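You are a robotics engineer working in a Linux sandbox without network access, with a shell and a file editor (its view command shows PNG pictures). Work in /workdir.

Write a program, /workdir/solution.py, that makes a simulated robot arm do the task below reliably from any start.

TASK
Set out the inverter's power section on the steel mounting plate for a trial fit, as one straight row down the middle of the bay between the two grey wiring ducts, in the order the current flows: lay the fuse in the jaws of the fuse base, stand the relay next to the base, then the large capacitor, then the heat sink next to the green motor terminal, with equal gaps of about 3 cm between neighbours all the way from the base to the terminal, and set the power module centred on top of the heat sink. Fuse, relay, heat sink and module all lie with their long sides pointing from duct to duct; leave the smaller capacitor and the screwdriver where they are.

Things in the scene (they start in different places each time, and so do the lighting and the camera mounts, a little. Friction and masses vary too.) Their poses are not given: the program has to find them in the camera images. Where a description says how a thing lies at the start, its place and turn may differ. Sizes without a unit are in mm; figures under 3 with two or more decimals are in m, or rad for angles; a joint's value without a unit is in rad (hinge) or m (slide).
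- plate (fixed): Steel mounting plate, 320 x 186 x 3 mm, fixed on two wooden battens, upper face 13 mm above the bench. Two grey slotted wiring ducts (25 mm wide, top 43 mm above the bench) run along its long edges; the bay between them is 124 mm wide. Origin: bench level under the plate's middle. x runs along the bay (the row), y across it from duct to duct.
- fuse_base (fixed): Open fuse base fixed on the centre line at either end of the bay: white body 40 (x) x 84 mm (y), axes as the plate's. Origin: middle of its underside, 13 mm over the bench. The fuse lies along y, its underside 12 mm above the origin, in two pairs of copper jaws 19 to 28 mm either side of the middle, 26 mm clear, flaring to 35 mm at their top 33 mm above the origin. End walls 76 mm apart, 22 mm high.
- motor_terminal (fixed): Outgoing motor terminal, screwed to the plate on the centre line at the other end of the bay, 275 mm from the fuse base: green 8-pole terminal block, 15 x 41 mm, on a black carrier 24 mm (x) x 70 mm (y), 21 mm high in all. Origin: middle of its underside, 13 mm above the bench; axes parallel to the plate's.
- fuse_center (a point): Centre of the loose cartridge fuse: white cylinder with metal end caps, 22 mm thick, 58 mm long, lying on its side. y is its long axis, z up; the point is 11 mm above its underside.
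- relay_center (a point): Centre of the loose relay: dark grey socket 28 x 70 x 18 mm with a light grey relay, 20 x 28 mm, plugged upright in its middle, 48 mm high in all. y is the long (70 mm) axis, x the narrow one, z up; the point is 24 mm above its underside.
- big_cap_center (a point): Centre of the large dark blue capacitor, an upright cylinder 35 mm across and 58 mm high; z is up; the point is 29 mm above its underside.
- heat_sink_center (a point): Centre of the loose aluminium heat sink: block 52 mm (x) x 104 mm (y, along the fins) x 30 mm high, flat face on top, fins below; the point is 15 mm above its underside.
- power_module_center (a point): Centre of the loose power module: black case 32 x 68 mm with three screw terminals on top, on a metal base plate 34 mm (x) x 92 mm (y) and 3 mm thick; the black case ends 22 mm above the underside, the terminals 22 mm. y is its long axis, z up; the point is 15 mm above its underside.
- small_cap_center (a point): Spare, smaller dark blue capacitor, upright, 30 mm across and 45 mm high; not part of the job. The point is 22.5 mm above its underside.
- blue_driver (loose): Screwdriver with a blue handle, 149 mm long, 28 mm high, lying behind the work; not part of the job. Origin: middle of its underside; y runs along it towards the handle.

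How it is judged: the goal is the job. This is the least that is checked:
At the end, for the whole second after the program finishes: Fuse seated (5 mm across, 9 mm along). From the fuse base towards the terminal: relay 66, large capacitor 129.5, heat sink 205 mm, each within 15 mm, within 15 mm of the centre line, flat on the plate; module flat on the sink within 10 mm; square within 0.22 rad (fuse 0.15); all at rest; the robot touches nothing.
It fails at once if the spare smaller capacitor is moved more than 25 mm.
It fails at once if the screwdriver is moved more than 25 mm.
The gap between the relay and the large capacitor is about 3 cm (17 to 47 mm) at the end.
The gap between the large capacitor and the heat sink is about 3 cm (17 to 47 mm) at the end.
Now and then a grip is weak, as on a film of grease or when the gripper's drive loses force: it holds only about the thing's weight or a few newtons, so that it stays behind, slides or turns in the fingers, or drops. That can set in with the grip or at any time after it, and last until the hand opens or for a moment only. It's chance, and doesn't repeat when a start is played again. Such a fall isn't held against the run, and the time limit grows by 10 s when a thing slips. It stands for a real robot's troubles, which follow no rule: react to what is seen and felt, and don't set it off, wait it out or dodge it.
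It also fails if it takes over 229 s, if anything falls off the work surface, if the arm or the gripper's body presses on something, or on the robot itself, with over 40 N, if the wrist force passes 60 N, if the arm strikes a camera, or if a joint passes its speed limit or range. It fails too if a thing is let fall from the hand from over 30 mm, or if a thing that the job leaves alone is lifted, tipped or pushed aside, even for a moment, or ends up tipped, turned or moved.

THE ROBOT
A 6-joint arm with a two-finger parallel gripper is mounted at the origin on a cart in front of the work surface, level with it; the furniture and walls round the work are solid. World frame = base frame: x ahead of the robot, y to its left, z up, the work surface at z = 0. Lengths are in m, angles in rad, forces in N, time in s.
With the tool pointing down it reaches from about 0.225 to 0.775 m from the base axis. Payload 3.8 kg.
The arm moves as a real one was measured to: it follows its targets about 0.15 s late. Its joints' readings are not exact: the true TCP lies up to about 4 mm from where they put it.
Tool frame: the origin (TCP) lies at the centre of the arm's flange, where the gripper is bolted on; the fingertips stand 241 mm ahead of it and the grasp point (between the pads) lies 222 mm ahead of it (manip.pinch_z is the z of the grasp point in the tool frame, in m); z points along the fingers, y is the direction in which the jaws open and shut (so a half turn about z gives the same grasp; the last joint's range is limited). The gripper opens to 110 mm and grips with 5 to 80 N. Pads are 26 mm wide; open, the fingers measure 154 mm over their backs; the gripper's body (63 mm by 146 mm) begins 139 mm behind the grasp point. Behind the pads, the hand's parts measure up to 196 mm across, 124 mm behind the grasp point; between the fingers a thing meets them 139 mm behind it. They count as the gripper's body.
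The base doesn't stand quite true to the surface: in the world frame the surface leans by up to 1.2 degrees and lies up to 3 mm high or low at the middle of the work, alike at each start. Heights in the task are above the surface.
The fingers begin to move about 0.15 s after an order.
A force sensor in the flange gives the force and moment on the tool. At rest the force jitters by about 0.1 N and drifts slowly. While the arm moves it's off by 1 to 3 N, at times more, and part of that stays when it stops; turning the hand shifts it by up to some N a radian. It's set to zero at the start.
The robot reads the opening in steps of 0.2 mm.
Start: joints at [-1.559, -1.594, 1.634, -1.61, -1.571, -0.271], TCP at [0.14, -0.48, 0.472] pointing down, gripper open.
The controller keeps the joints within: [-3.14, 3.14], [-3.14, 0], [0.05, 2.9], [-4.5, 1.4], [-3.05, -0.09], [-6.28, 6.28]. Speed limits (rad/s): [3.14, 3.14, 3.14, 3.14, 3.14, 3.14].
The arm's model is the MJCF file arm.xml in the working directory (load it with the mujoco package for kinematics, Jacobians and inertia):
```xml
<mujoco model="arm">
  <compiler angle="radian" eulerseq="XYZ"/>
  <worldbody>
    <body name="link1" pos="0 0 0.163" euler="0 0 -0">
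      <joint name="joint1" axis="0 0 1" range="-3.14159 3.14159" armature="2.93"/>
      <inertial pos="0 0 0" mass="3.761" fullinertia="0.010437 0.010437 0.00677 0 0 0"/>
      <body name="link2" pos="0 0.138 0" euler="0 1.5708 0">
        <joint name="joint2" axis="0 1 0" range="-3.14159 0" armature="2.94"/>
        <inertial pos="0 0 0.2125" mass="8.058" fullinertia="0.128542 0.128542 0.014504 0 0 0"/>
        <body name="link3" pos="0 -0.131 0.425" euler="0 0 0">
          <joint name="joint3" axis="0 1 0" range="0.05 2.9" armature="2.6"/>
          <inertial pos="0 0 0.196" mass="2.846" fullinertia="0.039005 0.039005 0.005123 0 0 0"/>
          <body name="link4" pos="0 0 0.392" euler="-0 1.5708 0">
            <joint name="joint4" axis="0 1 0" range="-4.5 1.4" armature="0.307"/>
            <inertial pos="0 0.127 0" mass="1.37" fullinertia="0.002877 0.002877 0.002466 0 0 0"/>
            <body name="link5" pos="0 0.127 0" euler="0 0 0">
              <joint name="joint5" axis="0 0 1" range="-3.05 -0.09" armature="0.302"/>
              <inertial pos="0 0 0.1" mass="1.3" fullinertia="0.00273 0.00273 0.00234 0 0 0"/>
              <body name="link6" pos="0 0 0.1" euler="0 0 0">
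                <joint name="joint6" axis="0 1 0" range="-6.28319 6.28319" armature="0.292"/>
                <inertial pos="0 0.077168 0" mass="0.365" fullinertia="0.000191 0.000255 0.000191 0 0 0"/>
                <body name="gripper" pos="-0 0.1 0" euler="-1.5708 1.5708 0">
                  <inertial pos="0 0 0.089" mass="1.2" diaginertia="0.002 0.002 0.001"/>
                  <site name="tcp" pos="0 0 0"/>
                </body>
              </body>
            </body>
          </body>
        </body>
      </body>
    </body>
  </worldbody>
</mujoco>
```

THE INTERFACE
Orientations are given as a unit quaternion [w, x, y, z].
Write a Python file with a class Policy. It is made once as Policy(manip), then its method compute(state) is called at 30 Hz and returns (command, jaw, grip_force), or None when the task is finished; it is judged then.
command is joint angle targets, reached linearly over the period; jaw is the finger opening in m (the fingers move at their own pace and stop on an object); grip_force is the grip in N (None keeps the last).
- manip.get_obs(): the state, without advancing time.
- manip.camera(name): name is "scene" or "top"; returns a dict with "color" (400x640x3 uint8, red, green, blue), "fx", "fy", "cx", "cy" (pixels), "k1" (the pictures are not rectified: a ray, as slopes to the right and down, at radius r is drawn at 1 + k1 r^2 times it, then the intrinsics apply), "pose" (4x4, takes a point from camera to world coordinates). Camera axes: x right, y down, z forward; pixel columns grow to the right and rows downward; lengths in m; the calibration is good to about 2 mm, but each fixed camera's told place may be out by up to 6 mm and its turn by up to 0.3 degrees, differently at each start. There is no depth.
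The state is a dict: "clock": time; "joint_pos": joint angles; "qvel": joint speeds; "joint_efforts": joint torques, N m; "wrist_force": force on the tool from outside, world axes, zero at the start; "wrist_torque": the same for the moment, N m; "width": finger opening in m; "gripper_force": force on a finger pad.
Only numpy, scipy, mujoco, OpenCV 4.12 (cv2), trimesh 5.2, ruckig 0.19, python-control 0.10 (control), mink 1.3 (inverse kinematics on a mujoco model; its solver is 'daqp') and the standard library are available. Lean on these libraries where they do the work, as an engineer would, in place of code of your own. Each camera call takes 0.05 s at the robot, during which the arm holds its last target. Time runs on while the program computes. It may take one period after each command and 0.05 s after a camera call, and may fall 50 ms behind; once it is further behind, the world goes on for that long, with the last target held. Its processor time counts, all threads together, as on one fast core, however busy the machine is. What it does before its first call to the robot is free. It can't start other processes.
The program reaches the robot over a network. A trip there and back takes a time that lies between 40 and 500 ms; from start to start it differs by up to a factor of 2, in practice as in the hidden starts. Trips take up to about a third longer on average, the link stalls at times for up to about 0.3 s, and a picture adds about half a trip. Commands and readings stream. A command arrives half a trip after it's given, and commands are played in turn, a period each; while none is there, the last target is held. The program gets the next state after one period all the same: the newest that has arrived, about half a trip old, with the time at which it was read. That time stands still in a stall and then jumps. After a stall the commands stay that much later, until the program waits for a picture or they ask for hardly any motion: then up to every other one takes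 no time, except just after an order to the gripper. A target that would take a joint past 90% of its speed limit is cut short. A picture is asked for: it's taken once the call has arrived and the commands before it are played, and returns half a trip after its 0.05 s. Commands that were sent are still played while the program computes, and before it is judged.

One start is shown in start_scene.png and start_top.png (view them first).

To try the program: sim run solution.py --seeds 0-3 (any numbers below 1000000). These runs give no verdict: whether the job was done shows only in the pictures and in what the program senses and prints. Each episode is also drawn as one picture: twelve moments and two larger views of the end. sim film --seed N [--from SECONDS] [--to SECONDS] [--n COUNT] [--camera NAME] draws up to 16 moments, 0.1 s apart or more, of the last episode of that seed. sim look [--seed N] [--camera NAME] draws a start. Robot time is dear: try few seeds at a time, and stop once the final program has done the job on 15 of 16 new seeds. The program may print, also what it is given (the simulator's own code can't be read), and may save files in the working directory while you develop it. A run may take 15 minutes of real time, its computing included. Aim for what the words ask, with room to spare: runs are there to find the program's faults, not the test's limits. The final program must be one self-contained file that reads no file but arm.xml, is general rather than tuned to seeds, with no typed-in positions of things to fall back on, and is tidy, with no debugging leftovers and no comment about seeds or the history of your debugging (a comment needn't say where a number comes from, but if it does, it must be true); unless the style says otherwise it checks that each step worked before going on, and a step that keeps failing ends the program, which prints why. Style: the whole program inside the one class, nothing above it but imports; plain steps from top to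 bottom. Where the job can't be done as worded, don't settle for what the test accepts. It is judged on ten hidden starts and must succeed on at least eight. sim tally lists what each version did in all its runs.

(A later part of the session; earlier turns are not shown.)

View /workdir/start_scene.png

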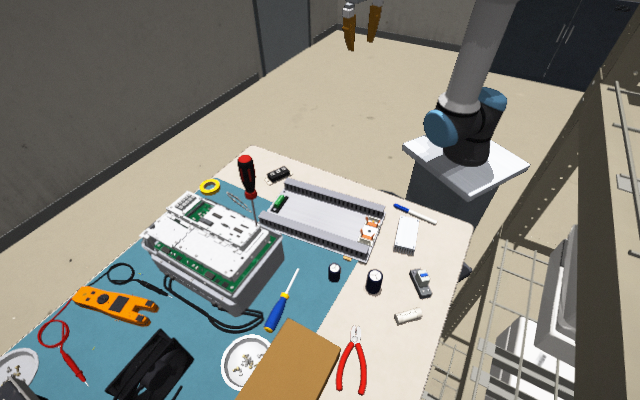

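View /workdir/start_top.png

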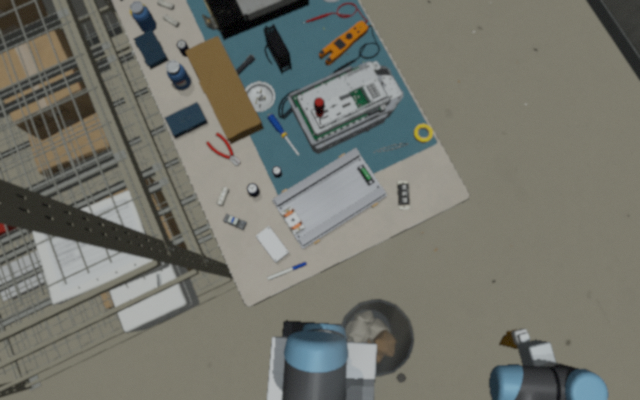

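```bash
cd /workdir; cat > solution.py <<'E'
import itertools

import cv2
import mink
import mujoco
import numpy as np
import ruckig
from scipy.optimize import least_squares


class Policy:
    """Sets out the inverter's power section on the mounting plate; job() lists the steps.

    Things are found by drawing their shapes into both camera views and moving them until
    drawing and picture agree. Poses are 4x4 matrices in the bench frame, which is the world
    frame levelled to the work surface. A hand pose has its origin between the fingertips.
    Shapes are written in mm, everything else in m, rad, N and s.
    """

    PERIOD = 1 / 30
    TIP = 0.241                  # flange to fingertips
    WRIST_CAP = 0.390            # fingertips to the blue cap on the wrist, on the tool axis
    REACH = (0.28, 0.80)
    PLATE_TOP = 0.013
    BASE_X, TERMINAL_X = -0.1375, 0.1375
    ROW = {"fuse": 0.0, "relay": 0.066, "capacitor": 0.1295, "sink": 0.205}  # from the fuse base
    GRIP = 15.0
    BLUR = {"top": 0.95, "scene": 0.5}       # softness of the pictures, pixels
    RACK = np.array([0.5, -0.866, 0, 0.128])  # plane of the shelf rack, positive on the bench's side
    DOWN = np.diag([1.0, -1.0, -1.0, 1.0])

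    def __init__(self, manip):
        self.manip = manip
        self.arm = mink.Configuration(mujoco.MjModel.from_xml_path("arm.xml"))
        self.task = mink.FrameTask("tcp", "site", position_cost=1.0, orientation_cost=0.3)
        self.build_shapes()
        self.bench = np.eye(4)                                 # bench frame to world
        self.mount = {name: np.eye(4) for name in self.BLUR}   # corrections to the told camera poses
        self.cams = {}
        self.pose = {}
        self.hand_sights, self.touches = [], []
        self.state = self.q = self.hand = None
        self.jaw = 0.0
        self.steps = self.job()

    def compute(self, state):
        self.state = state
        try:
            next(self.steps)
        except StopIteration:
            return None
        except RuntimeError as trouble:
            print(f"Stopped: {trouble}.")
            return None
        return self.q, self.jaw, self.GRIP

    # ------------------------------------------------------------------ the job

    def job(self):
        """Each yield lets one control period pass."""
        self.q = np.array(self.state["joint_pos"])
        self.hand = self.felt_hand()

        # 1. Find the plate.
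        yield from self.look()
        self.find_plate()

        # 2. Tie cameras, bench and arm together: touch the plate and show the hand.
        yield from self.survey()
        self.calibrate([])

        # 3. Find the loose parts, which also serve to refine the calibration.
        self.find_parts()
        self.calibrate(self.loose)
        self.remember_background()
        self.start = dict(self.pose)

        # 4. Move one part at a time and look at the result, until all are seen in place.
        order = self.working_order()
        moves = dict.fromkeys(order, 0)
        while waiting := [name for name in order if not self.in_place(name)]:
            plan = self.next_move(waiting)
            name = plan["name"]
            moves[name] += 1
            if moves[name] > 6:
                raise RuntimeError(f"the {name} is still not in place after six tries")
            if (yield from self.pick(plan)):
                yield from self.place(plan)
            yield from self.look()
            self.follow_parts(name, plan["goal"])
        print("All five parts are seen in place.")

    def working_order(self):
        """Fill the far end first, so that little is carried over parts already set out.

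        The sink precedes the capacitor, which would stand close to the fingers.
        """
        middle = np.mean([self.pose[name][:, 3] for name in self.holds], axis=0)
        if np.linalg.solve(self.pose["plate"], middle)[0] > 0:
            return ["fuse", "relay", "sink", "capacitor", "module"]
        return ["sink", "module", "capacitor", "relay", "fuse"]

    def goal(self, name):
        if name == "module":
            return self.pose["sink"] @ self.frame([0, 0, 0.030])
        underside = self.PLATE_TOP + (0.012 if name == "fuse" else 0)
        return self.pose["plate"] @ self.frame([self.BASE_X + self.ROW[name], 0, underside + self.drop(name)])

    def in_place(self, name):
        if name == "module" and not self.in_place("sink"):
            return False
        error = np.linalg.solve(self.goal(name), self.pose[name])
        slack, turn = ([0.004, 0.007, 0.003], 0.12) if name == "fuse" else ([0.005, 0.005, 0.003], 0.08)
        square = name == "capacitor" or abs(error[0, 1]) < turn
        return square and error[2, 2] > 0.99 and np.all(abs(error[:3, 3]) < slack)

    # ------------------------------------------------------------------ handling

    def survey(self):
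        """Touch both ends of the empty bay, then hover beyond it, and have the hand pictured."""
        plate = self.pose["plate"]
        eye = self.cams["scene"]["pose"][:3, 3]
        near = np.sign((eye - plate[:3, 3]) @ plate[:3, 0])
        for x, z, touch in (-0.085, 0.023, True), (0.075, 0.023, True), (0.24, 0.09, False):
            spot = self.apply(plate, [near * x, 0, z])
            bearing = np.arctan2(*(eye - spot)[1::-1])
            hand = self.frame(spot, [0, 0, bearing - np.pi / 2]) @ self.DOWN
            yield from self.travel(hand, 0.09 if not (touch and self.touches) else z)
            yield from self.move(hand, 0.6)
            if touch:
                contact = yield from self.feel([0, 0, -1], 0.022)
                if contact is None:
                    raise RuntimeError("the plate is not where the cameras put it")
                self.touches.append(self.apply(self.bench, contact))
                yield from self.move(hand)
            yield from self.settle()
            self.sight_hand()

    def pick(self, plan):
        """Grip the part; tells whether the fingers hold it firmly."""
        name, hand = plan["name"], plan["pick"]
        self.jaw = plan["opening"]
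        above = hand @ self.frame([0, 0, -0.06])
        yield from self.travel(above, 0.11)
        yield from self.move(above)
        if plan["askew"]:
            yield from self.move(hand @ self.frame([0, 0, -0.025]), 0.5)
            yield from self.feel(hand[:3, 2], 0.025)
        else:
            yield from self.move(hand, 0.5)
        yield from self.settle()
        yield from self.set_jaw(0.0)
        width, force = self.state["width"], self.state["gripper_force"]
        if abs(width - plan["width"]) < 0.004 and force > 0.5 * self.GRIP:
            return True
        print(f"Poor grip on the {name}: {1000 * width:.1f} mm, {force:.1f} N.")
        yield from self.let_go(plan["opening"])
        return False

    def place(self, plan):
        """Carry the part low over what lies between, and set it down by feel."""
        name, hand = plan["name"], plan["place"]
        width = self.state["width"]
        yield from self.travel(hand, self.carrying_height(plan), 0.6, self.hand_empty)
        shifted = plan["askew"] or abs(self.state["width"] - width) > 0.001
        gap = 0.02 if shifted or name == "fuse" else 0.005
        yield from self.move(self.frame([0, 0, gap]) @ hand, 0.4, self.hand_empty)
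        if not self.hand_empty():
            yield from self.feel([0, 0, -1], gap + 0.006)
        if self.hand_empty():
            print(f"The {name} slipped from the fingers.")
        else:
            yield from self.let_go(plan["release"])

    def hand_empty(self):
        return self.state["width"] < 0.002

    def let_go(self, opening):
        yield from self.set_jaw(min(max(opening, self.state["width"] + 0.006), 0.11))
        yield from self.move(self.hand @ self.frame([0, 0, -0.06]), 0.6)

    def set_jaw(self, opening):
        """Order an opening and wait until the fingers are there or have stopped on something."""
        self.jaw = opening
        since, width = self.state["clock"], self.state["width"]
        for _ in range(75):
            yield
            state = self.state
            if abs(state["width"] - opening) < 0.001:
                return
            if opening > 0 or state["gripper_force"] < 0.1 or abs(state["width"] - width) > 0.0003:
                since, width = state["clock"], state["width"]
            elif state["clock"] - since > 0.25:
                return

    # ------------------------------------------------------------------ planning

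    def next_move(self, waiting):
        """The first part that can go to its place, or else to a spot from which it can."""
        for name in waiting:
            choices = [] if name == "module" and "sink" in waiting else [[self.goal(name)]]
            pose = self.pose[name]
            if pose[2, 2] < 0.99 or pose[2, 3] > self.drop(name) + 0.006:
                choices += self.stopovers(name)
            for goals in choices:
                for goal in goals:
                    if plan := self.plan(name, goal):
                        return plan
        raise RuntimeError(f"there is no room to move the {waiting[0]}")

    def stopovers(self, name):
        """Poses where parts lay at the start: upright, or else lying with the top towards the robot."""
        upright, lying = [], []
        spots = [self.start[other][:3, 3] for other in self.holds]
        for x, y, _ in sorted(spots, key=lambda spot: np.linalg.norm(spot - self.pose[name][:3, 3])):
            facing = self.frame([x, y, 0], [0, 0, np.arctan2(y, x)])
            for poses, turn in (upright, [0, 0, 0]), (lying, [0, -np.pi / 2, 0]):
                pose = facing @ self.frame(turn=turn)
                pose[2, 3] = self.drop(name, pose)
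                poses.append(pose)
        return [upright, lying] if self.pose[name][2, 2] < 0.7 else [upright]

    def plan(self, name, goal):
        """The grasp with the most room and the least lean that suits both ends of a move."""
        pose = self.pose[name]
        others = self.others(name)
        if self.blocked(name, goal):
            return None
        spins = np.arange(12) * np.pi / 6 if name == "capacitor" else (0, np.pi)
        upright = pose[2, 2] > 0.999
        pitches = np.radians([0, -15, 15] if upright else np.arange(-180, 180, 22.5))
        best, lowest = None, np.inf
        for (azimuth, width, height, depth, dislike), pitch in itertools.product(self.holds[name], pitches):
            grasp = (self.frame([0, 0, height], [0, 0, azimuth]) @ self.frame(turn=[0, pitch, 0])
                     @ self.DOWN @ self.frame([0, 0, depth]))
            picks = [pose @ grasp @ self.frame(turn=[roll, 0, 0]) for roll in (0, -0.1, 0.1)]
            picks = [(*self.judge(hand, width, others), hand) for hand in picks]
            cost, opening, pick = picks[np.argmin(np.add([p[0] for p in picks], [0, 3, 3]))]
            if cost + dislike >= lowest:
                continue
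            for spin in spins:
                place = goal @ self.frame(turn=[0, 0, spin]) @ grasp
                more, release = self.judge(place, width, others)
                for flip in self.frame(), self.frame(turn=[0, 0, np.pi]):
                    first, second = self.to_path(pick @ flip)[5], self.to_path(place @ flip)[5]
                    total = cost + more + dislike + 0.4 * abs(second - first) + 0.1 * (abs(first) + abs(second))
                    if total < lowest and self.reachable(pick @ flip) and self.reachable(place @ flip):
                        lowest = total
                        best = {"name": name, "goal": goal, "pick": pick @ flip, "place": place @ flip,
                                "width": width, "opening": opening, "release": min(release, width + 0.012),
                                "askew": not upright}
        return best

    def blocked(self, name, goal):
        """Whether another loose part is in the way of this one standing at the goal."""
        points = self.apply(goal, self.skin[name])
        stack = {"sink", "module"}
        stacked = np.linalg.norm(self.pose["module"][:3, 3] - self.goal("module")[:3, 3]) < 0.012
        for other in self.loose:
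            if other == name or ({name, other} == stack and (stacked or goal[2, 3] > 0.05)):
                continue
            if self.distance(points, [(self.shape[other], self.pose[other])]) < 0.004:
                return True
        return False

    def judge(self, hand, width, others):
        """Cost of a hand pose, infinite if it is unsafe, and the finger opening that suits it."""
        lean = np.arccos(np.clip(-hand[2, 2], -1, 1))
        outward = -hand[:2, 2] @ [-self.RACK[1], self.RACK[0]]   # tall things stand behind the work
        if lean > 0.9 or outward > 0.3:
            return np.inf, width
        best = np.inf, width
        for margin in 0.009, 0.006, 0.004:
            opening = min(width + 2 * margin, 0.11)
            finger = self.finger_points + [0, opening / 2, 0]
            points = self.apply(hand, np.vstack([finger, finger * [1, -1, 1], self.body_points]))
            room = min(self.distance(points, others), (points @ self.RACK[:3]).min() + self.RACK[3])
            if room > 0.001 and points[:, 2].min() > 0.002:
                cost = 0.02 / min(room, 0.015) + 0.04 / (opening - width) + 8 * lean
                best = min(best, (cost, opening))
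            if room > margin:
                break
        return best

    def reachable(self, hand):
        q = self.q
        start, end = self.to_path(self.hand), self.to_path(hand)
        for share in 0.25, 0.5, 0.75, 1.0:
            q = self.solve_arm(self.from_path(start + share * (end - start)), q)
            if q is None:
                return False
        wrist = self.arm.data.xpos[4:]
        return (wrist @ self.RACK[:3]).min() + self.RACK[3] > 0.06

    def carrying_height(self, plan):
        """Fingertip height at which the held part clears everything near its path."""
        name = plan["name"]
        start, end = plan["pick"][:3, 3], plan["place"][:3, 3]
        held = self.apply(np.linalg.solve(plan["pick"], self.pose[name]), self.skin[name])
        turns = np.linspace(self.to_path(plan["pick"]), self.to_path(plan["place"]), 7)
        swept = np.vstack([held @ self.from_path(turn)[:3, :3].T for turn in turns])
        points = np.vstack([self.apply(pose, self.skin[other]) for other, pose in self.pose.items() if other != name])
        way = (end - start)[:2]
        share = np.clip((points[:, :2] - start[:2]) @ way / (way @ way + 1e-9), 0, 1)
        aside = np.linalg.norm(points[:, :2] - start[:2] - share[:, None] * way, axis=1)
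        radius = max(np.hypot(*swept[:, :2].T).max(), plan["width"] / 2) + 0.015
        highest = points[aside < radius, 2].max(initial=0.03)
        return max(highest + 0.02 - swept[:, 2].min(), start[2] + 0.02, end[2] + 0.02)

    # ------------------------------------------------------------------ motion

    def travel(self, hand, height, pace=1.0, stop=None):
        """Rise to a height and cross over to above a hand pose."""
        for pose in self.hand, hand:
            raised = self.frame([0, 0, max(height - pose[2, 3], 0)]) @ pose
            yield from self.move(raised, pace, stop)

    def move(self, hand, pace=1.0, stop=None):
        """Jerk-limited straight move of the fingertips."""
        request, path = ruckig.InputParameter(1), ruckig.Trajectory(1)
        start = self.to_path(self.hand)
        way = self.to_path(hand) - start
        length = max(np.linalg.norm(way[:3]), 0.5 * np.linalg.norm(way[3:5]), 0.25 * abs(way[5]))
        if length < 1e-5:
            return
        request.target_position = [length]
        request.max_velocity, request.max_acceleration, request.max_jerk = [0.45 * pace], [1.5 * pace], [12 * pace]
        ruckig.Ruckig(1).calculate(request, path)
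        for t in np.arange(0, path.duration, self.PERIOD) + self.PERIOD:
            if stop and stop():
                return
            yield from self.command(self.from_path(start + way * path.at_time(t)[0][0] / length))

    def feel(self, direction, distance):
        """Creep on until something resists; returns the fingertips' place at the contact, or None.

        The target never leads the reported place by much, which bounds the force whatever the delay.
        """
        yield from self.settle()
        direction, start, forces = np.array(direction, float), self.hand, []
        for _ in range(4):
            forces.append(self.state["wrist_force"])
            yield
        rest, sent, pressed = np.mean(forces, axis=0), 0.0, 0
        for _ in range(400):
            reached = (self.felt_hand()[:3, 3] - start[:3, 3]) @ direction
            push = (rest - self.state["wrist_force"]) @ direction
            pressed = pressed + 1 if push > 3.0 else 0
            if pressed == 2:
                yield from self.move(self.frame(direction * reached) @ start)
                return start[:3, 3] + direction * (reached - push / 15000)
            if reached > distance - 0.0003:
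                break
            if not pressed:
                sent = min(sent + 0.012 * self.PERIOD, reached + 0.003, distance)
            yield from self.command(self.frame(direction * sent) @ start)
        return None

    def settle(self):
        for _ in range(60):
            yield
            if abs(self.state["joint_pos"] - self.q).max() < 0.001:
                return

    def command(self, hand):
        q = self.solve_arm(hand, self.q)
        if q is None:
            raise RuntimeError("a move leaves the arm's reach")
        self.hand = hand
        periods = 1 + int(abs(q - self.q).max() / (2.6 * self.PERIOD))
        for self.q in np.linspace(self.q, q, periods + 1)[1:]:
            yield

    def solve_arm(self, hand, q):
        self.arm.update(q)
        self.task.set_target(mink.SE3.from_matrix(self.bench @ hand @ self.frame([0, 0, -self.TIP])))
        for _ in range(12):
            if np.linalg.norm(self.task.compute_error(self.arm)) < 2e-5:
                return self.arm.q
            self.arm.integrate_inplace(mink.solve_ik(self.arm, [self.task], 1.0, "daqp", damping=1e-5), 1.0)
        return None

    def felt_hand(self):
        self.arm.update(self.state["joint_pos"])
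        flange = self.arm.get_transform_frame_to_world("tcp", "site").as_matrix()
        return np.linalg.solve(self.bench, flange @ self.frame([0, 0, self.TIP]))

    def to_path(self, hand):
        """A hand pose as place, lean from the vertical and twist, in which moves are straight."""
        lean = self.swing([0, 0, -1], hand[:3, 2])
        level = self.frame(turn=-lean) @ hand
        return np.r_[hand[:3, 3], lean[:2], np.arctan2(level[1, 0], level[0, 0])]

    def from_path(self, path):
        return self.frame(path[:3], [*path[3:5], 0]) @ self.frame(turn=[0, 0, path[5]]) @ self.DOWN

    # ------------------------------------------------------------------ looking

    def look(self):
        """Draw the arm back from the bench and take both pictures."""
        yield from self.travel(self.frame([0.31, -0.13, 0.15]) @ self.DOWN, 0.11)
        for _ in range(6):
            yield
        self.earlier = self.cams
        self.cams = {name: {**self.earlier.get(name, {}), **self.picture(name)} for name in self.BLUR}

    def picture(self, name):
        """A camera's picture, with the colours scaled so that the bare bench is 1."""
        cam = dict(self.manip.camera(name), name=name)
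        cam["told"] = cam["pose"]
        self.aim(cam)
        if name in self.cams:
            cam["white"] = self.cams[name]["white"]
        else:
            colours = self.sample(cam, cam["color"], self.work_area(0.01, 0)).astype(np.float32)
            ranked = colours[np.argsort(colours.sum(1))]
            cam["white"] = np.median(ranked[int(0.55 * len(ranked)):int(0.8 * len(ranked))], axis=0)
        cam["image"] = cam["color"] / cam["white"]
        return cam

    def aim(self, cam):
        cam["pose"] = np.linalg.solve(self.bench, cam["told"] @ self.mount[cam["name"]])

    def work_area(self, step, height):
        x, y = np.mgrid[0:self.REACH[1]:step, -self.REACH[1]:self.REACH[1]:step].reshape(2, -1)
        ahead = (np.hypot(x, y) > self.REACH[0]) & (np.hypot(x, y) < self.REACH[1]) & (abs(y) < x)
        return np.c_[x, y, np.full_like(x, height)][ahead]

    def find_plate(self):
        top, shape = self.cams["top"], self.shape["plate"]
        spots, turns = self.work_area(0.004, 0), self.turns(72, 2 * np.pi)
        score = self.match(top, shape, turns, spots, tile=9)
        i, j = np.unravel_index(score.argmax(), score.shape)
        if score[i, j] < 0.3:
            raise RuntimeError("the mounting plate is not to be seen")
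        pose = self.frame(spots[i]) @ turns[j]

        # The fuse base and the terminal tell which way round it lies, and just where the row runs.
        ends = []
        for way in pose, pose @ self.frame(turn=[0, 0, np.pi]):
            found = [self.match_near([top], self.shape[name], place, 0.03) for name, place in self.fixtures(way)]
            ends.append((sum(score for score, _ in found), [place for _, place in found]))
        self.span_plate(*max(ends, key=lambda end: end[0])[1])

    def fixtures(self, plate):
        return [(name, plate @ self.frame([x, 0, self.PLATE_TOP]))
                for name, x in (("base", self.BASE_X), ("terminal", self.TERMINAL_X))]

    def span_plate(self, base, terminal):
        middle, way = (base + terminal)[:2, 3] / 2, (terminal - base)[:2, 3]
        self.pose["plate"] = self.frame([*middle, 0], [0, 0, np.arctan2(way[1], way[0])])

    def find_parts(self):
        """Collect likely places for each part, then share them out so that no two parts overlap."""
        top, both = self.cams["top"], list(self.cams.values())
        options = []
        for name in self.loose:
            shape = self.shape[name]
            turns = self.turns(1 if name in ("capacitor", "spare") else 12, np.pi)
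            spots = self.work_area(0.003, self.drop(name))
            local = self.apply(np.linalg.inv(self.pose["plate"]), spots)
            spots = spots[(abs(local[:, 0]) > 0.17) | (abs(local[:, 1]) > 0.103)]
            score = self.match(top, shape, turns, spots)
            found = []
            for _ in range(8):
                i, j = np.unravel_index(score.argmax(), score.shape)
                found.append(self.match_near(both, shape, self.frame(spots[i]) @ turns[j], 0.008, (-0.15, 0, 0.15)))
                score[np.linalg.norm(spots - spots[i], axis=1) < 0.025] = -1
            options.append(sorted(found, key=lambda option: -option[0])[:4])
        for choice in sorted(itertools.product(*options), key=lambda c: -sum(score for score, _ in c)):
            if all(np.linalg.norm((a - b)[:2, 3]) > 0.04 for (_, a), (_, b) in itertools.combinations(choice, 2)):
                break
        for name, (score, pose) in zip(self.loose, choice):
            if score < 0.3:
                raise RuntimeError(f"the {name} is not to be seen")
            self.pose[name] = pose
        return options

    def sight_hand(self):
        """Note where the cameras see the wrist's blue cap and the shut fingertips."""
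        hand = self.felt_hand()
        marks = ("top", "wrist", hand @ self.frame([0, 0, -self.WRIST_CAP])), ("scene", "fingers", hand)
        for name, mark, pose in marks:
            cam, shape, pose = self.picture(name), self.shape[mark], pose @ self.DOWN
            colour = shape[0]["colour"]
            hue = cam["image"] / (cam["image"].sum(-1, keepdims=True) + 0.02) - colour / colour.sum()
            alike = (np.linalg.norm(hue, axis=-1) < 0.07) & (cam["image"].sum(-1) > 0.7 * colour.sum())
            plain = np.where(alike[..., None], colour, 1).astype(np.float32)
            score, seen = self.match_near([{**cam, "image": plain} if mark == "fingers" else cam], shape, pose, 0.024)
            if score > 0.4:
                seen = self.fit([cam], shape, seen, (0, 1))
                self.hand_sights.append((name, (self.bench @ pose)[:3, 3], self.project(cam, seen[:3, 3])))

    def calibrate(self, parts):
        """Adjust camera mounts and bench plane to the hand's sightings, the touches and the landmarks."""
        if {name for name, _, _ in self.hand_sights} != set(self.cams):
            raise RuntimeError("a camera does not see the hand")
        things = self.fixtures(self.pose["plate"]) + [(name, self.pose[name]) for name in parts]
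        points, pixels = [], []
        for name, pose in things:
            shape = self.shape[name]
            middle = self.corners(shape).mean(0)
            points.append(self.apply(pose, middle))
            for cam in self.cams.values():
                seen = self.match_near([cam], shape, pose, 0.004 if parts else 0.024)[1]
                seen = self.fit([cam], shape, seen, (0, 1, 5), self.others(name))
                pixels.append(self.project(cam, self.apply(seen, middle)))
        points, pixels = np.array(points), np.reshape(pixels, (-1, 2, 2))
        spread = np.r_[np.tile([0.0035] * 3 + [0.0025] * 3, 2), 0.01, 0.015, 0.015, [0.0015] * 3]

        def misfit(x):
            value = x[:18] * spread
            self.bench = self.frame([0, 0, value[12]], [*value[13:15], 0])
            marks = points + np.c_[x[18:].reshape(-1, 2) * 0.003, np.zeros(len(points))]
            to_bench, misses = np.linalg.inv(self.bench), []
            for k, (name, cam) in enumerate(self.cams.items()):
                self.mount[name] = self.frame(*value[6 * k:6 * k + 6].reshape(2, 3))
                self.aim(cam)
                misses.append((self.project(cam, marks) - pixels[:, k]).ravel() / 0.25)
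            for name, point, pixel in self.hand_sights:
                point = self.apply(to_bench, point + value[15:18] * (name == "top"))
                misses.append((self.project(self.cams[name], point) - pixel) / 0.25)
            misses.append((self.apply(to_bench, self.touches)[:, 2] - self.PLATE_TOP) / 0.0003)
            return np.concatenate([x[:18], *misses])

        x = least_squares(misfit, np.zeros(18 + 2 * len(points)), loss="soft_l1", f_scale=2).x
        x = least_squares(misfit, x, loss="cauchy", f_scale=2.5).x
        self.misses = misfit(x)
        if np.median(abs(self.misses[18:])) > 3:
            raise RuntimeError("the cameras and the arm do not agree")
        placed = {}
        for (name, pose), shift in zip(things, x[18:].reshape(-1, 2) * 0.003):
            pose = self.frame([*shift, 0]) @ pose
            placed[name] = self.fit(self.cams.values(), self.shape[name], pose, (0, 1, 5), self.others(name))
        self.span_plate(placed.pop("base"), placed.pop("terminal"))
        self.pose.update(placed)

    def remember_background(self):
        """Keep for each camera a picture of the bench and plate without the loose parts."""
        for cam in self.cams.values():
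            covered = self.outline(cam, self.holds, 7)
            if "empty" not in cam:
                cam["empty"] = cv2.inpaint(cam["color"], covered, 3, cv2.INPAINT_TELEA) / cam["white"]
            cam["empty"] = np.where(covered[..., None], cam["empty"], cam["image"])

    def follow_parts(self, moved, goal):
        """Find the part just handled, and any other whose picture has changed."""
        lost = []
        for name in sorted(self.holds, key=lambda name: name != moved):
            if name != moved and not self.looks_changed(name):
                continue
            guesses = [goal, self.pose[name]] if name == moved else [self.pose[name]]
            guesses += [self.match_near(self.foreground(name), self.shape[name], pose, 0.012, (-0.2, 0, 0.2))[1]
                        for pose in guesses]
            quality, pose = self.best_fit(name, guesses)
            if quality > 0.5:
                self.pose[name] = pose
            else:
                lost.append((name, pose))
        for name, _ in lost:
            del self.pose[name]
        for name, pose in lost:
            quality, self.pose[name] = self.best_fit(name, [pose] + self.fallen_poses(name))
            if quality < 0.15:
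                raise RuntimeError(f"the {name} is nowhere to be seen")
        self.remember_background()

    def looks_changed(self, name):
        top = self.cams["top"]
        changed = abs(top["image"] - self.earlier["top"]["image"]).max(-1) > 0.08
        return changed[self.outline(top, [name], 3) > 0].mean() > 0.08

    def foreground(self, name):
        """Both views with all that is background, or another part, painted over in the bench's colour."""
        cams = []
        for cam in self.cams.values():
            new = abs(cam["image"] - cam["empty"]).max(-1) > 0.06
            new &= self.outline(cam, [n for n in self.holds if n != name and n in self.pose and
                                      (name, n) != ("module", "sink")], 3) == 0
            cams.append({**cam, "new": new, "image": np.where(new[..., None], cam["image"], np.float32(1))})
        return cams

    def fallen_poses(self, name):
        """Likely poses of a part that may lie anywhere, any way up."""
        top, scene = self.foreground(name)
        blobs = cv2.morphologyEx(top["new"].astype(np.uint8), cv2.MORPH_CLOSE, np.ones((5, 5)))
        blobs = cv2.morphologyEx(blobs, cv2.MORPH_OPEN, np.ones((3, 3)))
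        spots = np.vstack([self.work_area(0.003, z) for z in np.arange(0.011, 0.085, 0.004)])
        spots = spots[self.sample(top, blobs, spots) > 0]
        if not len(spots):
            return []
        leans = {"fuse": [(0, 0), (25, 0), (50, 0), (90, 0)],
                 "capacitor": [(0, 0), (0, 25), (0, 60), (0, 90), (0, 120), (0, 180)]}
        leans = leans.get(name, [(0, 0), (18, 0), (36, 0), (0, 30), (0, 60), (0, 90), (0, 120), (25, 90),
                                 (-25, 90), (0, 180)])
        turns = [turn @ self.frame(turn=[pitch, 0, 0]) @ self.frame(turn=[0, roll, 0])
                 for pitch, roll in np.radians(leans) for turn in self.turns(20, 2 * np.pi)]
        score = sum(self.match(cam, self.shape[name], turns, spots) for cam in (top, scene))
        score[spots[:, 2:] < np.array([self.drop(name, turn) for turn in turns]) - 0.004] = -1
        ranked = np.argsort(-score.max(0).reshape(len(leans), 20), axis=1)[:, :2] + 20 * np.arange(len(leans))[:, None]
        ranked = sorted(ranked.ravel(), key=lambda j: -score[:, j].max())[:10]
        return [self.frame(spots[score[:, j].argmax()]) @ turns[j] for j in ranked]

    def best_fit(self, name, guesses):
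        """Fit each guess freely and as lying flat; returns the best one's quality and pose."""
        shape, others, cams = self.shape[name], self.others(name), self.cams.values()
        results = []
        for guess in guesses:
            free = self.unroll(name, self.fit(cams, shape, guess, range(6), others))
            results.append((*self.evidence(name, free), free))
            for flat in self.laid_flat(name, guess), self.laid_flat(name, free):
                if flat is not None:
                    flat = self.fit(cams, shape, flat, (0, 1, 5), others)
                    gain, quality = self.evidence(name, flat)
                    results.append((gain + 0.06 * abs(gain), quality, flat))
        return max(results, key=lambda result: result[0])[1:]

    def unroll(self, name, pose):
        """Turn a round part about its own axis, which cannot be seen, so that its x axis is level."""
        axis = {"fuse": 1, "capacitor": 2}.get(name)
        if axis is None or abs(pose[2, axis]) > 0.999:
            return pose
        along, pose = pose[:3, axis], pose.copy()
        x = np.cross(along, [0, 0, 1]) / np.hypot(*along[:2])
        pose[:3, :3] = np.c_[x, along, np.cross(x, along)] if axis == 1 else np.c_[x, np.cross(along, x), along]
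        return pose

    def laid_flat(self, name, pose):
        """The nearby pose with a face on the bench, the plate, the fuse's seat or the sink, if there is one."""
        axis = abs(pose[2, :3]).argmax()
        if abs(pose[2, axis]) < 0.97:
            return None
        flat = self.nudge(pose, np.r_[0, 0, 0, self.swing(pose[:3, axis] * np.sign(pose[2, axis]), [0, 0, 1])])
        levels = np.array([0, self.PLATE_TOP, 0.025 if name == "fuse" else 0, 0.043]) + self.drop(name, flat)
        flat[2, 3] = levels[abs(levels - pose[2, 3]).argmin()]
        return flat if abs(flat[2, 3] - pose[2, 3]) < 0.006 else None

    # ------------------------------------------------------------------ matching shapes to pictures

    def match(self, cam, shape, turns, spots, tile=0.2):
        """Normalised correlation with the picture of the shape drawn at each spot in each turn."""
        score = np.zeros((len(spots), len(turns)), np.float32)
        tiles = np.floor((spots - spots.min(0))[:, :2] / tile) @ [1, 1000]
        corners = self.corners(shape)
        for key in np.unique(tiles):
            here = np.flatnonzero(tiles == key)
            middle = spots[here].mean(0)
            shift = self.project(cam, spots[here]) - self.project(cam, middle)
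            low = np.floor(shift.min(0)).astype(int)
            (u, v), (du, dv) = np.divmod((shift - low).T, 1)
            u, v = u.astype(int), v.astype(int)
            for j, turn in enumerate(turns):
                pose = self.frame(middle) @ turn
                rows, cols = window = self.window(cam, self.apply(pose, corners), 4)
                cover, faces = self.draw(cam, shape, pose, window)
                alpha = cover.sum(-1, keepdims=True)
                mask = cv2.dilate((alpha > 0.3).astype(np.float32), np.ones((5, 5)))
                if not mask.any():
                    continue
                template = cover @ self.tints(shape, pose, faces)[0] + 1 - alpha
                template = (template - template[mask > 0].mean()) * mask[..., None]
                image = cam["image"].take(np.arange(rows.start, rows.stop + v.max() + 1) + low[1], 0, mode="clip")
                image = image.take(np.arange(cols.start, cols.stop + u.max() + 1) + low[0], 1, mode="clip")
                ones = np.ones(3, np.float32)
                spread = (cv2.matchTemplate(image ** 2 @ ones, mask, cv2.TM_CCORR)
                          - cv2.matchTemplate(image @ ones, mask, cv2.TM_CCORR) ** 2 / (3 * mask.sum()))
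                energy = (template ** 2).sum()
                m = cv2.matchTemplate(image, template, cv2.TM_CCORR) / np.sqrt((spread + 0.1 * energy) * energy)
                score[here, j] = ((m[v, u] * (1 - du) + m[v, u + 1] * du) * (1 - dv)
                                  + (m[v + 1, u] * (1 - du) + m[v + 1, u + 1] * du) * dv)
        return score

    def match_near(self, cams, shape, pose, radius, yaws=(0,)):
        """Best match and its pose among level shifts and turns of a pose."""
        x, y = np.mgrid[-radius:radius + 1e-6:0.002, -radius:radius + 1e-6:0.002].reshape(2, -1)
        spots = pose[:3, 3] + np.c_[x, y, 0 * x]
        turns = [self.nudge(pose, np.r_[-pose[:3, 3], 0, 0, yaw]) for yaw in yaws]
        score = np.average([self.match(cam, shape, turns, spots) for cam in cams], axis=0,
                           weights=[2 if cam["name"] == "top" else 1 for cam in cams])
        i, j = np.unravel_index(score.argmax(), score.shape)
        return score[i, j], self.frame(spots[i]) @ turns[j]

    def fit(self, cams, shape, pose, free, others=()):
        """Robust Gauss-Newton fit of the free pose components (x, y, z, then turns about them).

        The faces' colours and the background next to the outline are estimated along the way.
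        """
        size = np.ptp(self.corners(shape), axis=0).max()
        units = np.diag([0.0005] * 3 + [0.001 / size] * 3)[list(free)]
        views = [(cam, *self.view(cam, shape, pose, others)) for cam in cams]
        weights = [seen for _, _, seen in views]
        for _ in range(12):
            normal, pull = 0.002 * np.eye(len(units)), 0
            for k, (cam, window, seen) in enumerate(views):
                image = cam["image"][window]
                cover, faces = self.draw(cam, shape, pose, window)
                alpha = cover.sum(-1, keepdims=True).clip(0, 1)
                empty = cam["empty"][window] + 0.02 if "empty" in cam else np.ones_like(image)
                now, before = (self.blur(a, 1.2) + 0.001 * a.mean((0, 1)) + 1e-9
                               for a in (np.exp(-40 * alpha) * image, np.exp(-40 * alpha) * empty))
                ground = empty * now / before
                target = image - (1 - alpha) * ground
                flat, weighted = (a.reshape(-1, cover.shape[2]) for a in (cover, cover * weights[k]))
                colours = np.linalg.solve(weighted.T @ flat + 0.3 * np.eye(cover.shape[2], dtype=np.float32),
                                          weighted.T @ target.reshape(-1, 3) + 0.3 * self.tints(shape, pose, faces)[0])
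                miss = target - cover @ colours
                weights[k] = seen / (1 + (miss ** 2).mean(-1, keepdims=True) / 0.08 ** 2)
                changes = [self.draw(cam, shape, self.nudge(pose, unit), window, faces)[0] - cover for unit in units]
                slopes = np.array([(c @ colours - c.sum(-1, keepdims=True) * ground).ravel() for c in changes])
                weighted = slopes * np.repeat(weights[k], 3)
                normal, pull = normal + weighted @ slopes.T, pull + weighted @ miss.ravel()
            step = 1.3 * np.linalg.solve(normal, pull)
            pose = self.nudge(pose, step.clip(-5, 5) @ units)
            if abs(step).max() < 0.12:
                break
        return pose

    def evidence(self, name, pose):
        """How much better the part explains the pictures than the background does: in all, and as a share."""
        shape, gain, possible = self.shape[name], 0.0, 5.0
        for cam in self.cams.values():
            window, seen = self.view(cam, shape, pose, self.others(name))
            image, empty = cam["image"][window], cam["empty"][window]
            cover, faces = self.draw(cam, shape, pose, window)
            behind = (1 - cover.sum(-1, keepdims=True)) * empty
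            tints, up = self.tints(shape, pose, faces)
            basis = (cover[..., None, :] * tints.T * seen[..., None]).reshape(-1, len(up))
            light = np.linalg.solve(basis.T @ basis + 0.1 * np.eye(len(up)), basis.T @ (image - behind).ravel() + 0.1)
            colours = np.minimum(tints * light.clip(0.45 + 0.35 * up, 1.7 - 0.4 * up)[:, None], 255 / cam["white"])
            drawn = cover @ colours + behind
            without, within, contrast = (
                (seen[..., 0] * np.log1p(((a - b) ** 2).mean(-1) / 0.1 ** 2)).sum()
                for a, b in ((image, empty), (image, drawn), (drawn, empty)))
            gain, possible = gain + without - within, possible + contrast
        return gain, gain / possible

    def view(self, cam, shape, pose, others):
        """The window round a shape, and which of its pixels no other known thing hides."""
        window = self.window(cam, self.apply(pose, self.corners(shape)), 6)
        near = cv2.erode(self.depth(cam, [(shape, pose)], window), np.ones((5, 5)))
        hidden = (near < 9) & (self.depth(cam, others, window) < near - 0.004)
        return window, 1 - cv2.dilate(hidden.astype(np.float32), np.ones((3, 3)))[..., None]

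    # ------------------------------------------------------------------ drawing shapes

    def draw(self, cam, shape, pose, window, faces=None):
        """The share of each pixel that each visible face covers, and the list of those faces."""
        if faces is None:
            eye = np.linalg.solve(pose, cam["pose"][:, 3])
            order = sorted(range(len(shape)), key=lambda i: -abs(eye[2] - shape[i]["points"][:, 2].max()))
            faces = [(i, np.flatnonzero(shape[i]["planes"] @ eye > 0)) for i in order]
        rows, cols = window
        size = cols.stop - cols.start, rows.stop - rows.start
        cover = np.zeros((size[1], size[0], sum(len(shown) for _, shown in faces)), np.float32)
        k = 0
        for i, shown in faces:
            uv = self.project(cam, self.apply(pose, shape[i]["points"])) - [cols.start, rows.start]
            (u0, v0), (u1, v1) = np.clip([uv.min(0) - 1, uv.max(0) + 2], 0, size).astype(int)
            u, v = np.arange(u0, u1), np.arange(v0, v1)[:, None]
            patch, first = cover[v0:v1, u0:u1], k
            for j in shown:
                ring = shape[i]["faces"][j]
                edges = uv[ring[1:] + ring[:1]] - uv[ring]
                au, av, eu, ev = np.c_[uv[ring], edges / (np.hypot(*edges.T)[:, None] + 1e-9)].T[..., None, None]
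                inside = ((u - au) * ev + 0.5 - (v - av) * eu).clip(0, 1)
                half = len(ring) // 2   # opposite edges are paired, so that slivers stay faint
                patch[..., k] = np.maximum(inside[:half] + inside[half:] - 1, 0).prod(0)
                k += 1
            patch[..., :first] *= 1 - np.minimum(patch[..., first:k].sum(-1, keepdims=True), 1)
        return self.blur(cover, self.BLUR[cam["name"]]), faces

    def tints(self, shape, pose, faces):
        """Expected colour of each face, and how far it faces upward."""
        colours = np.vstack([np.tile(shape[i]["colour"], (len(shown), 1)) for i, shown in faces])
        up = np.concatenate([shape[i]["planes"][shown, :3] @ pose[2, :3] for i, shown in faces]).clip(0, 1)
        return (colours * (0.6 + 0.4 * up[:, None])).astype(np.float32), up

    def depth(self, cam, things, window):
        """Depth of the nearest of the things at each pixel, or 9 where there is none."""
        v, u = np.mgrid[window]
        slope = np.dstack([(u - cam["cx"]) / cam["fx"], (v - cam["cy"]) / cam["fy"]])
        slope /= 1 + cam["k1"] * (slope ** 2).sum(-1, keepdims=True)
        rays = np.dstack([slope, np.ones(u.shape)]).reshape(-1, 3).T
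        depth = np.full(u.size, 9.0)
        for shape, pose in things:
            eye = np.linalg.solve(pose, cam["pose"])
            for solid in shape:
                uv = self.project(cam, self.apply(pose, solid["points"]))
                if np.any(uv.max(0) < [u[0, 0], v[0, 0]]) or np.any(uv.min(0) > [u[-1, -1], v[-1, -1]]):
                    continue
                along = solid["planes"][:, :3] @ eye[:3, :3] @ rays + 1e-12
                t = -(solid["planes"] @ eye[:, 3:]) / along
                enter, leave = np.where(along < 0, t, 0).max(0), np.where(along > 0, t, 9).min(0)
                depth = np.where(enter < leave, np.minimum(enter, depth), depth)
        return depth.reshape(u.shape)

    def outline(self, cam, names, grow):
        """Mask of the pixels that these parts cover, grown by a square of that many pixels."""
        mask = np.zeros(cam["color"].shape[:2], np.uint8)
        for name in names:
            for solid in self.shape[name]:
                uv = self.project(cam, self.apply(self.pose[name], solid["points"]))
                cv2.fillConvexPoly(mask, cv2.convexHull(np.rint(uv).astype(np.int32)), 1)
        return cv2.dilate(mask, np.ones((grow, grow)))

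    def window(self, cam, points, margin):
        uv, size = self.project(cam, points), np.array(cam["color"].shape[1::-1])
        u0, v0 = np.clip(uv.min(0) - margin, 0, size - 2).astype(int)
        u1, v1 = np.clip(uv.max(0) + margin + 1, 2, size).astype(int)
        return np.s_[v0:v1, u0:u1]

    def sample(self, cam, image, points):
        u, v = np.rint(self.project(cam, points)).astype(int).clip(0, np.array(image.shape[1::-1]) - 1).T
        return image[v, u]

    @staticmethod
    def project(cam, points):
        local = (points - cam["pose"][:3, 3]) @ cam["pose"][:3, :3]
        slope = local[..., :2] / local[..., 2:]
        slope = slope * (1 + cam["k1"] * (slope ** 2).sum(-1, keepdims=True))
        return slope * [cam["fx"], cam["fy"]] + [cam["cx"], cam["cy"]]

    @staticmethod
    def blur(image, sigma):
        size = 2 * int(np.ceil(2.5 * sigma)) + 1
        return cv2.GaussianBlur(image, (size, size), sigma).reshape(image.shape)

    # ------------------------------------------------------------------ shapes

    def build_shapes(self):
        """A shape is a list of convex solids. Colours are relative to the bare bench."""
        box, can = self.box, self.can
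        white, copper, navy, grey = (1.26, 1.29, 1.33), (1.2, 0.72, 0.45), (0.13, 0.15, 0.24), (0.73, 0.78, 0.86)
        angles = (np.arange(8) + 0.5) * np.pi / 4
        octagon = 11.9 * np.c_[np.cos(angles), np.zeros(8), np.sin(angles)]
        square = np.array([[1, 1, 0], [-1, 1, 0], [-1, -1, 0], [1, -1, 0]])

        def base(x, z):
            return ([box(40, 84, z, z + 8, white, x), box(5, 5, z + 8, z + 8.5, 0.45, x)]
                    + [box(27, 4, z + 8, z + 22, white, x, y) for y in (-40, 40)]
                    + [box(28, 9, z + 8, z + 12, copper, x, y) for y in (-23.5, 23.5)]
                    + [box(2, 9, z + low, z + high, copper, x + side * out, y) for y in (-23.5, 23.5)
                       for side in (-1, 1) for low, high, out in ((12, 26, 14), (26, 33, 16.5))])

        def terminal(x, z):
            return ([box(24, 70, z, z + 4, 0.22, x), box(12, 40, z + 4, z + 20, (0.35, 0.85, 0.5), x - 0.5)]
                    + [box(6, 6, z + 4, z + 6, 1.1, x, y) for y in (-28, 28)])

        self.ducts = [box(306, 25, 13, 43, grey, 0, y) for y in (-74.5, 74.5)]
        self.shape = {
            "plate": [box(320, 186, 10, 13, (1.06, 1.1, 1.2))] + self.ducts
            + base(1000 * self.BASE_X, 13) + terminal(1000 * self.TERMINAL_X, 13),
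            "base": base(0, 0),
            "terminal": terminal(0, 0),
            "fuse": [self.solid(octagon - [0, 29, 0], octagon + [0, 29, 0], white)],
            "relay": [box(28, 70, -24, -6, (0.55, 0.57, 0.62)), box(20, 28, -6, 23.5, (1.1, 1.17, 1.2)),
                      box(16, 8, 23.5, 24, (0.3, 0.55, 1.25))],
            "capacitor": [can(35, -29, 28.8, navy), can(28, 28.8, 29, white)],
            "spare": [can(30, -22.5, 22.3, navy), can(24, 22.3, 22.5, white)],
            "sink": [box(52, 104, -15, 15, (1.22, 1.27, 1.37))],
            "module": [box(34, 92, -15, -12, 1.2), box(32, 68, -12, 6.5, 0.22)]
            + [box(13, 12, 6.5, 7, 1.15, 0, y) for y in (-21, 0, 21)],
            "wrist": [can(73, -0.5, 0, (0.77, 1.05, 1.27))],
            "fingers": [self.solid(square * [13, 1.5, 0], square * [13, 22, 0] + [0, 0, 42], (0.57, 0.44, 0.22))],
        }
        self.loose = ["fuse", "relay", "capacitor", "spare", "sink", "module"]
        self.skin = {name: np.vstack([self.surface(solid) for solid in self.shape[name]])
                     for name in self.loose + ["plate"]}

        # Ways to hold a part: turn of the hand about the part's z axis, width, height of the
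        # held point over the part's centre, how far the fingertips pass it, and a penalty.
        across = np.pi / 2
        self.holds = {
            "fuse": [(across, 0.022, 0, 0.007, 0), (across, 0.022, 0, 0.003, 4)],
            "relay": [(across, 0.020, 0.009, 0.011, 0), (0, 0.028, 0.009, 0.010, 0.3),
                      (0, 0.028, 0.011, 0.001, 3), (0, 0.070, -0.012, 0.002, 4)],
            "capacitor": [(turn, 0.035, height, depth, penalty) for turn in np.arange(6) * np.pi / 6
                          for height, depth, penalty in ((0.007, 0.012, 0), (0.003, 0.006, 3))],
            "sink": [(across, 0.052, 0, 0.008, 0), (across, 0.052, 0, 0, 4), (0, 0.104, 0, 0.004, 6)],
            "module": [(across, 0.032, -0.003, 0.007, 0), (0, 0.068, -0.003, 0.005, 3),
                       (across, 0.032, -0.003, 0, 5), (0, 0.068, 0, -0.001, 6)],
        }

        finger = [square * [13, half, 0] + [0, half, -z] for z, half in ((0, 2), (40, 11.5), (85, 20), (145, 22))]
        self.finger_points = np.vstack([self.surface(self.solid(a, b, 1)) for a, b in itertools.pairwise(finger)])
        self.body_points = box(63, 146, -241, -158, 1)["points"]

    def box(self, sx, sy, z0, z1, colour, x=0, y=0):
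        ring = np.array([[1, 1, 0], [-1, 1, 0], [-1, -1, 0], [1, -1, 0]]) * [sx / 2, sy / 2, 0]
        return self.solid(ring + [x, y, z0], ring + [x, y, z1], colour)

    def can(self, across, z0, z1, colour):
        angles = np.arange(12) * np.pi / 6
        ring = np.c_[np.cos(angles), np.sin(angles), np.zeros(12)] * across * 0.51
        return self.solid(ring + [0, 0, z0], ring + [0, 0, z1], colour)

    @staticmethod
    def solid(lower, upper, colour):
        """The convex solid between two rings of points."""
        n, points, planes = len(lower), np.vstack([lower, upper]) / 1000, []
        faces = [list(range(n)), list(range(n, 2 * n))] + [[i, (i + 1) % n, (i + 1) % n + n, i + n] for i in range(n)]
        for face in faces:
            a, b, c = points[face[:3]]
            normal = np.cross(b - a, c - b)
            normal /= np.linalg.norm(normal)
            if normal @ (a - points.mean(0)) < 0:
                normal = -normal
                face.reverse()
            planes.append([*normal, -normal @ a])
        return {"points": points, "faces": faces, "planes": np.array(planes), "colour": np.ones(3) * colour}

    @staticmethod
    def surface(solid):
        """Points at most 7 mm apart on a solid's side faces."""
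        points = []
        for a, b, c, d in solid["points"][solid["faces"][2:]]:
            m, n = (2 + int(np.linalg.norm(edge) / 0.007) for edge in (b - a, d - a))
            points.append(np.linspace(np.linspace(a, b, m), np.linspace(d, c, m), n).reshape(-1, 3))
        return np.unique(np.vstack(points).round(6), axis=0)

    # ------------------------------------------------------------------ geometry

    def others(self, name):
        """Shape and pose of each known thing but this one."""
        things = {other: (self.shape[other], pose) for other, pose in self.pose.items() if other != name}
        if name in ("base", "terminal"):
            things["plate"] = self.ducts, self.pose["plate"]
        return list(things.values())

    def distance(self, points, things):
        """A lower bound on the distance from the points to the things; negative inside them."""
        least = np.inf
        for shape, pose in things:
            local = np.linalg.inv(pose) @ np.c_[points, np.ones(len(points))].T
            least = min(least, *((solid["planes"] @ local).max(0).min() for solid in shape))
        return least

    def drop(self, name, pose=np.eye(4)):
        """How far a part, turned as in the pose, reaches below its centre."""
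        return -(self.corners(self.shape[name]) @ pose[2, :3]).min()

    def turns(self, count, span):
        return [self.frame(turn=[0, 0, span * k / count]) for k in range(count)]

    def nudge(self, pose, step):
        """Shift a pose and turn it about its own origin, both along the bench's axes."""
        moved = self.frame(pose[:3, 3] + step[:3], step[3:])
        moved[:3, :3] = moved[:3, :3] @ pose[:3, :3]
        return moved

    @staticmethod
    def corners(shape):
        return np.vstack([solid["points"] for solid in shape])

    @staticmethod
    def swing(a, b):
        """Rotation vector of the shortest turn from one unit vector to another."""
        axis = np.cross(a, b)
        sine = np.linalg.norm(axis)
        return axis * np.arctan2(sine, np.dot(a, b)) / (sine + 1e-12)

    @staticmethod
    def frame(place=(0, 0, 0), turn=(0, 0, 0)):
        pose = np.eye(4)
        pose[:3, :3] = cv2.Rodrigues(np.array(turn, float))[0]
        pose[:3, 3] = place
        return pose

    @staticmethod
    def apply(pose, points):
        return np.asarray(points) @ pose[:3, :3].T + pose[:3, 3]
E
cat > dev/off.py <<'E'
# detection on the "sim look" pictures
import os;os.environ['OMP_NUM_THREADS']='1';os.environ['OPENBLAS_NUM_THREADS']='1'
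import sys,time;sys.path[:0]=['/workdir','/workdir/dev'];os.chdir('/workdir')
from u import *;from solution import Policy
cv2.setNumThreads(1);np.set_printoptions(precision=3,suppress=True,linewidth=220)
class M:
    def __init__(s,d):s.d=d
    def camera(s,n):return s.d[n]
def overlay(p,n,f=2):
    c=p.cams[n];x0,y0,w,h=(190,130,290,180) if n=='top' else (200,125,290,230)
    im=cv2.resize(c['color'][y0:y0+h,x0:x0+w],None,fx=f,fy=f,interpolation=cv2.INTER_CUBIC)
    cols=dict(plate=(255,255,0),fuse=(255,0,0),relay=(0,255,0),capacitor=(0,255,255),spare=(255,128,0),sink=(0,0,255),module=(255,0,255))
    for k,P in p.pose.items():
        for s in p.shape[k][:(3 if k=='plate' else 2)]:
            uv=(p.project(c,p.apply(P,s['points']))-[x0,y0]+.5)*f-.5
            cv2.polylines(im,[cv2.convexHull((uv*16).astype(np.int32))],True,cols[k],1,cv2.LINE_AA,4)
    return im
def one(s):
    p=Policy(M(pickle.load(open(f'data/look/{s}.pkl','rb'))));t=time.process_time()
    p.cams={n:p.picture(n) for n in p.BLUR};msg=''
    try:
        p.find_plate()
        pt=np.array([.55,0,.3]);p.hand_sights=[(n,pt,p.project(p.cams[n],pt)+(50 if n=='scene' else 0)) for n in p.cams];p.touches=[[.58,-.07,.012],[.52,.08,.0148]]
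        p.calibrate([]);t1=time.process_time();o=p.find_parts();t2=time.process_time();before=dict(p.pose);p.calibrate(p.loose);p.remember_background()
        for n,oo in zip(p.loose,o or []):
            me=max(a for a,b in oo if np.linalg.norm((b-before[n])[:2,3])<.02);alt=max([a for a,b in oo if all(np.linalg.norm((b-p.pose[k])[:2,3])>.04 for k in p.loose)]+[0])
            msg+=f' {n[:4]} {me:.2f}/{alt:.2f} q{p.evidence(n,p.pose[n])[1]:.2f} d{1000*np.linalg.norm((before[n]-p.pose[n])[:2,3]):.0f}'
        msg+=f' t {t1-t:.1f} {t2-t1:.1f} {time.process_time()-t2:.1f}'
    except RuntimeError as e: msg=str(e)
    print(s,msg,flush=True)
    return overlay(p,'top'),overlay(p,'scene'),p.pose
if __name__=='__main__':
    from multiprocessing import Pool
    S=eval(sys.argv[1]);R=Pool(4).map(one,S,1);pickle.dump(dict(zip(S,R)),open('data/off.pkl','wb'))
E
python dev/off.py "range(80)" | sort -n
```

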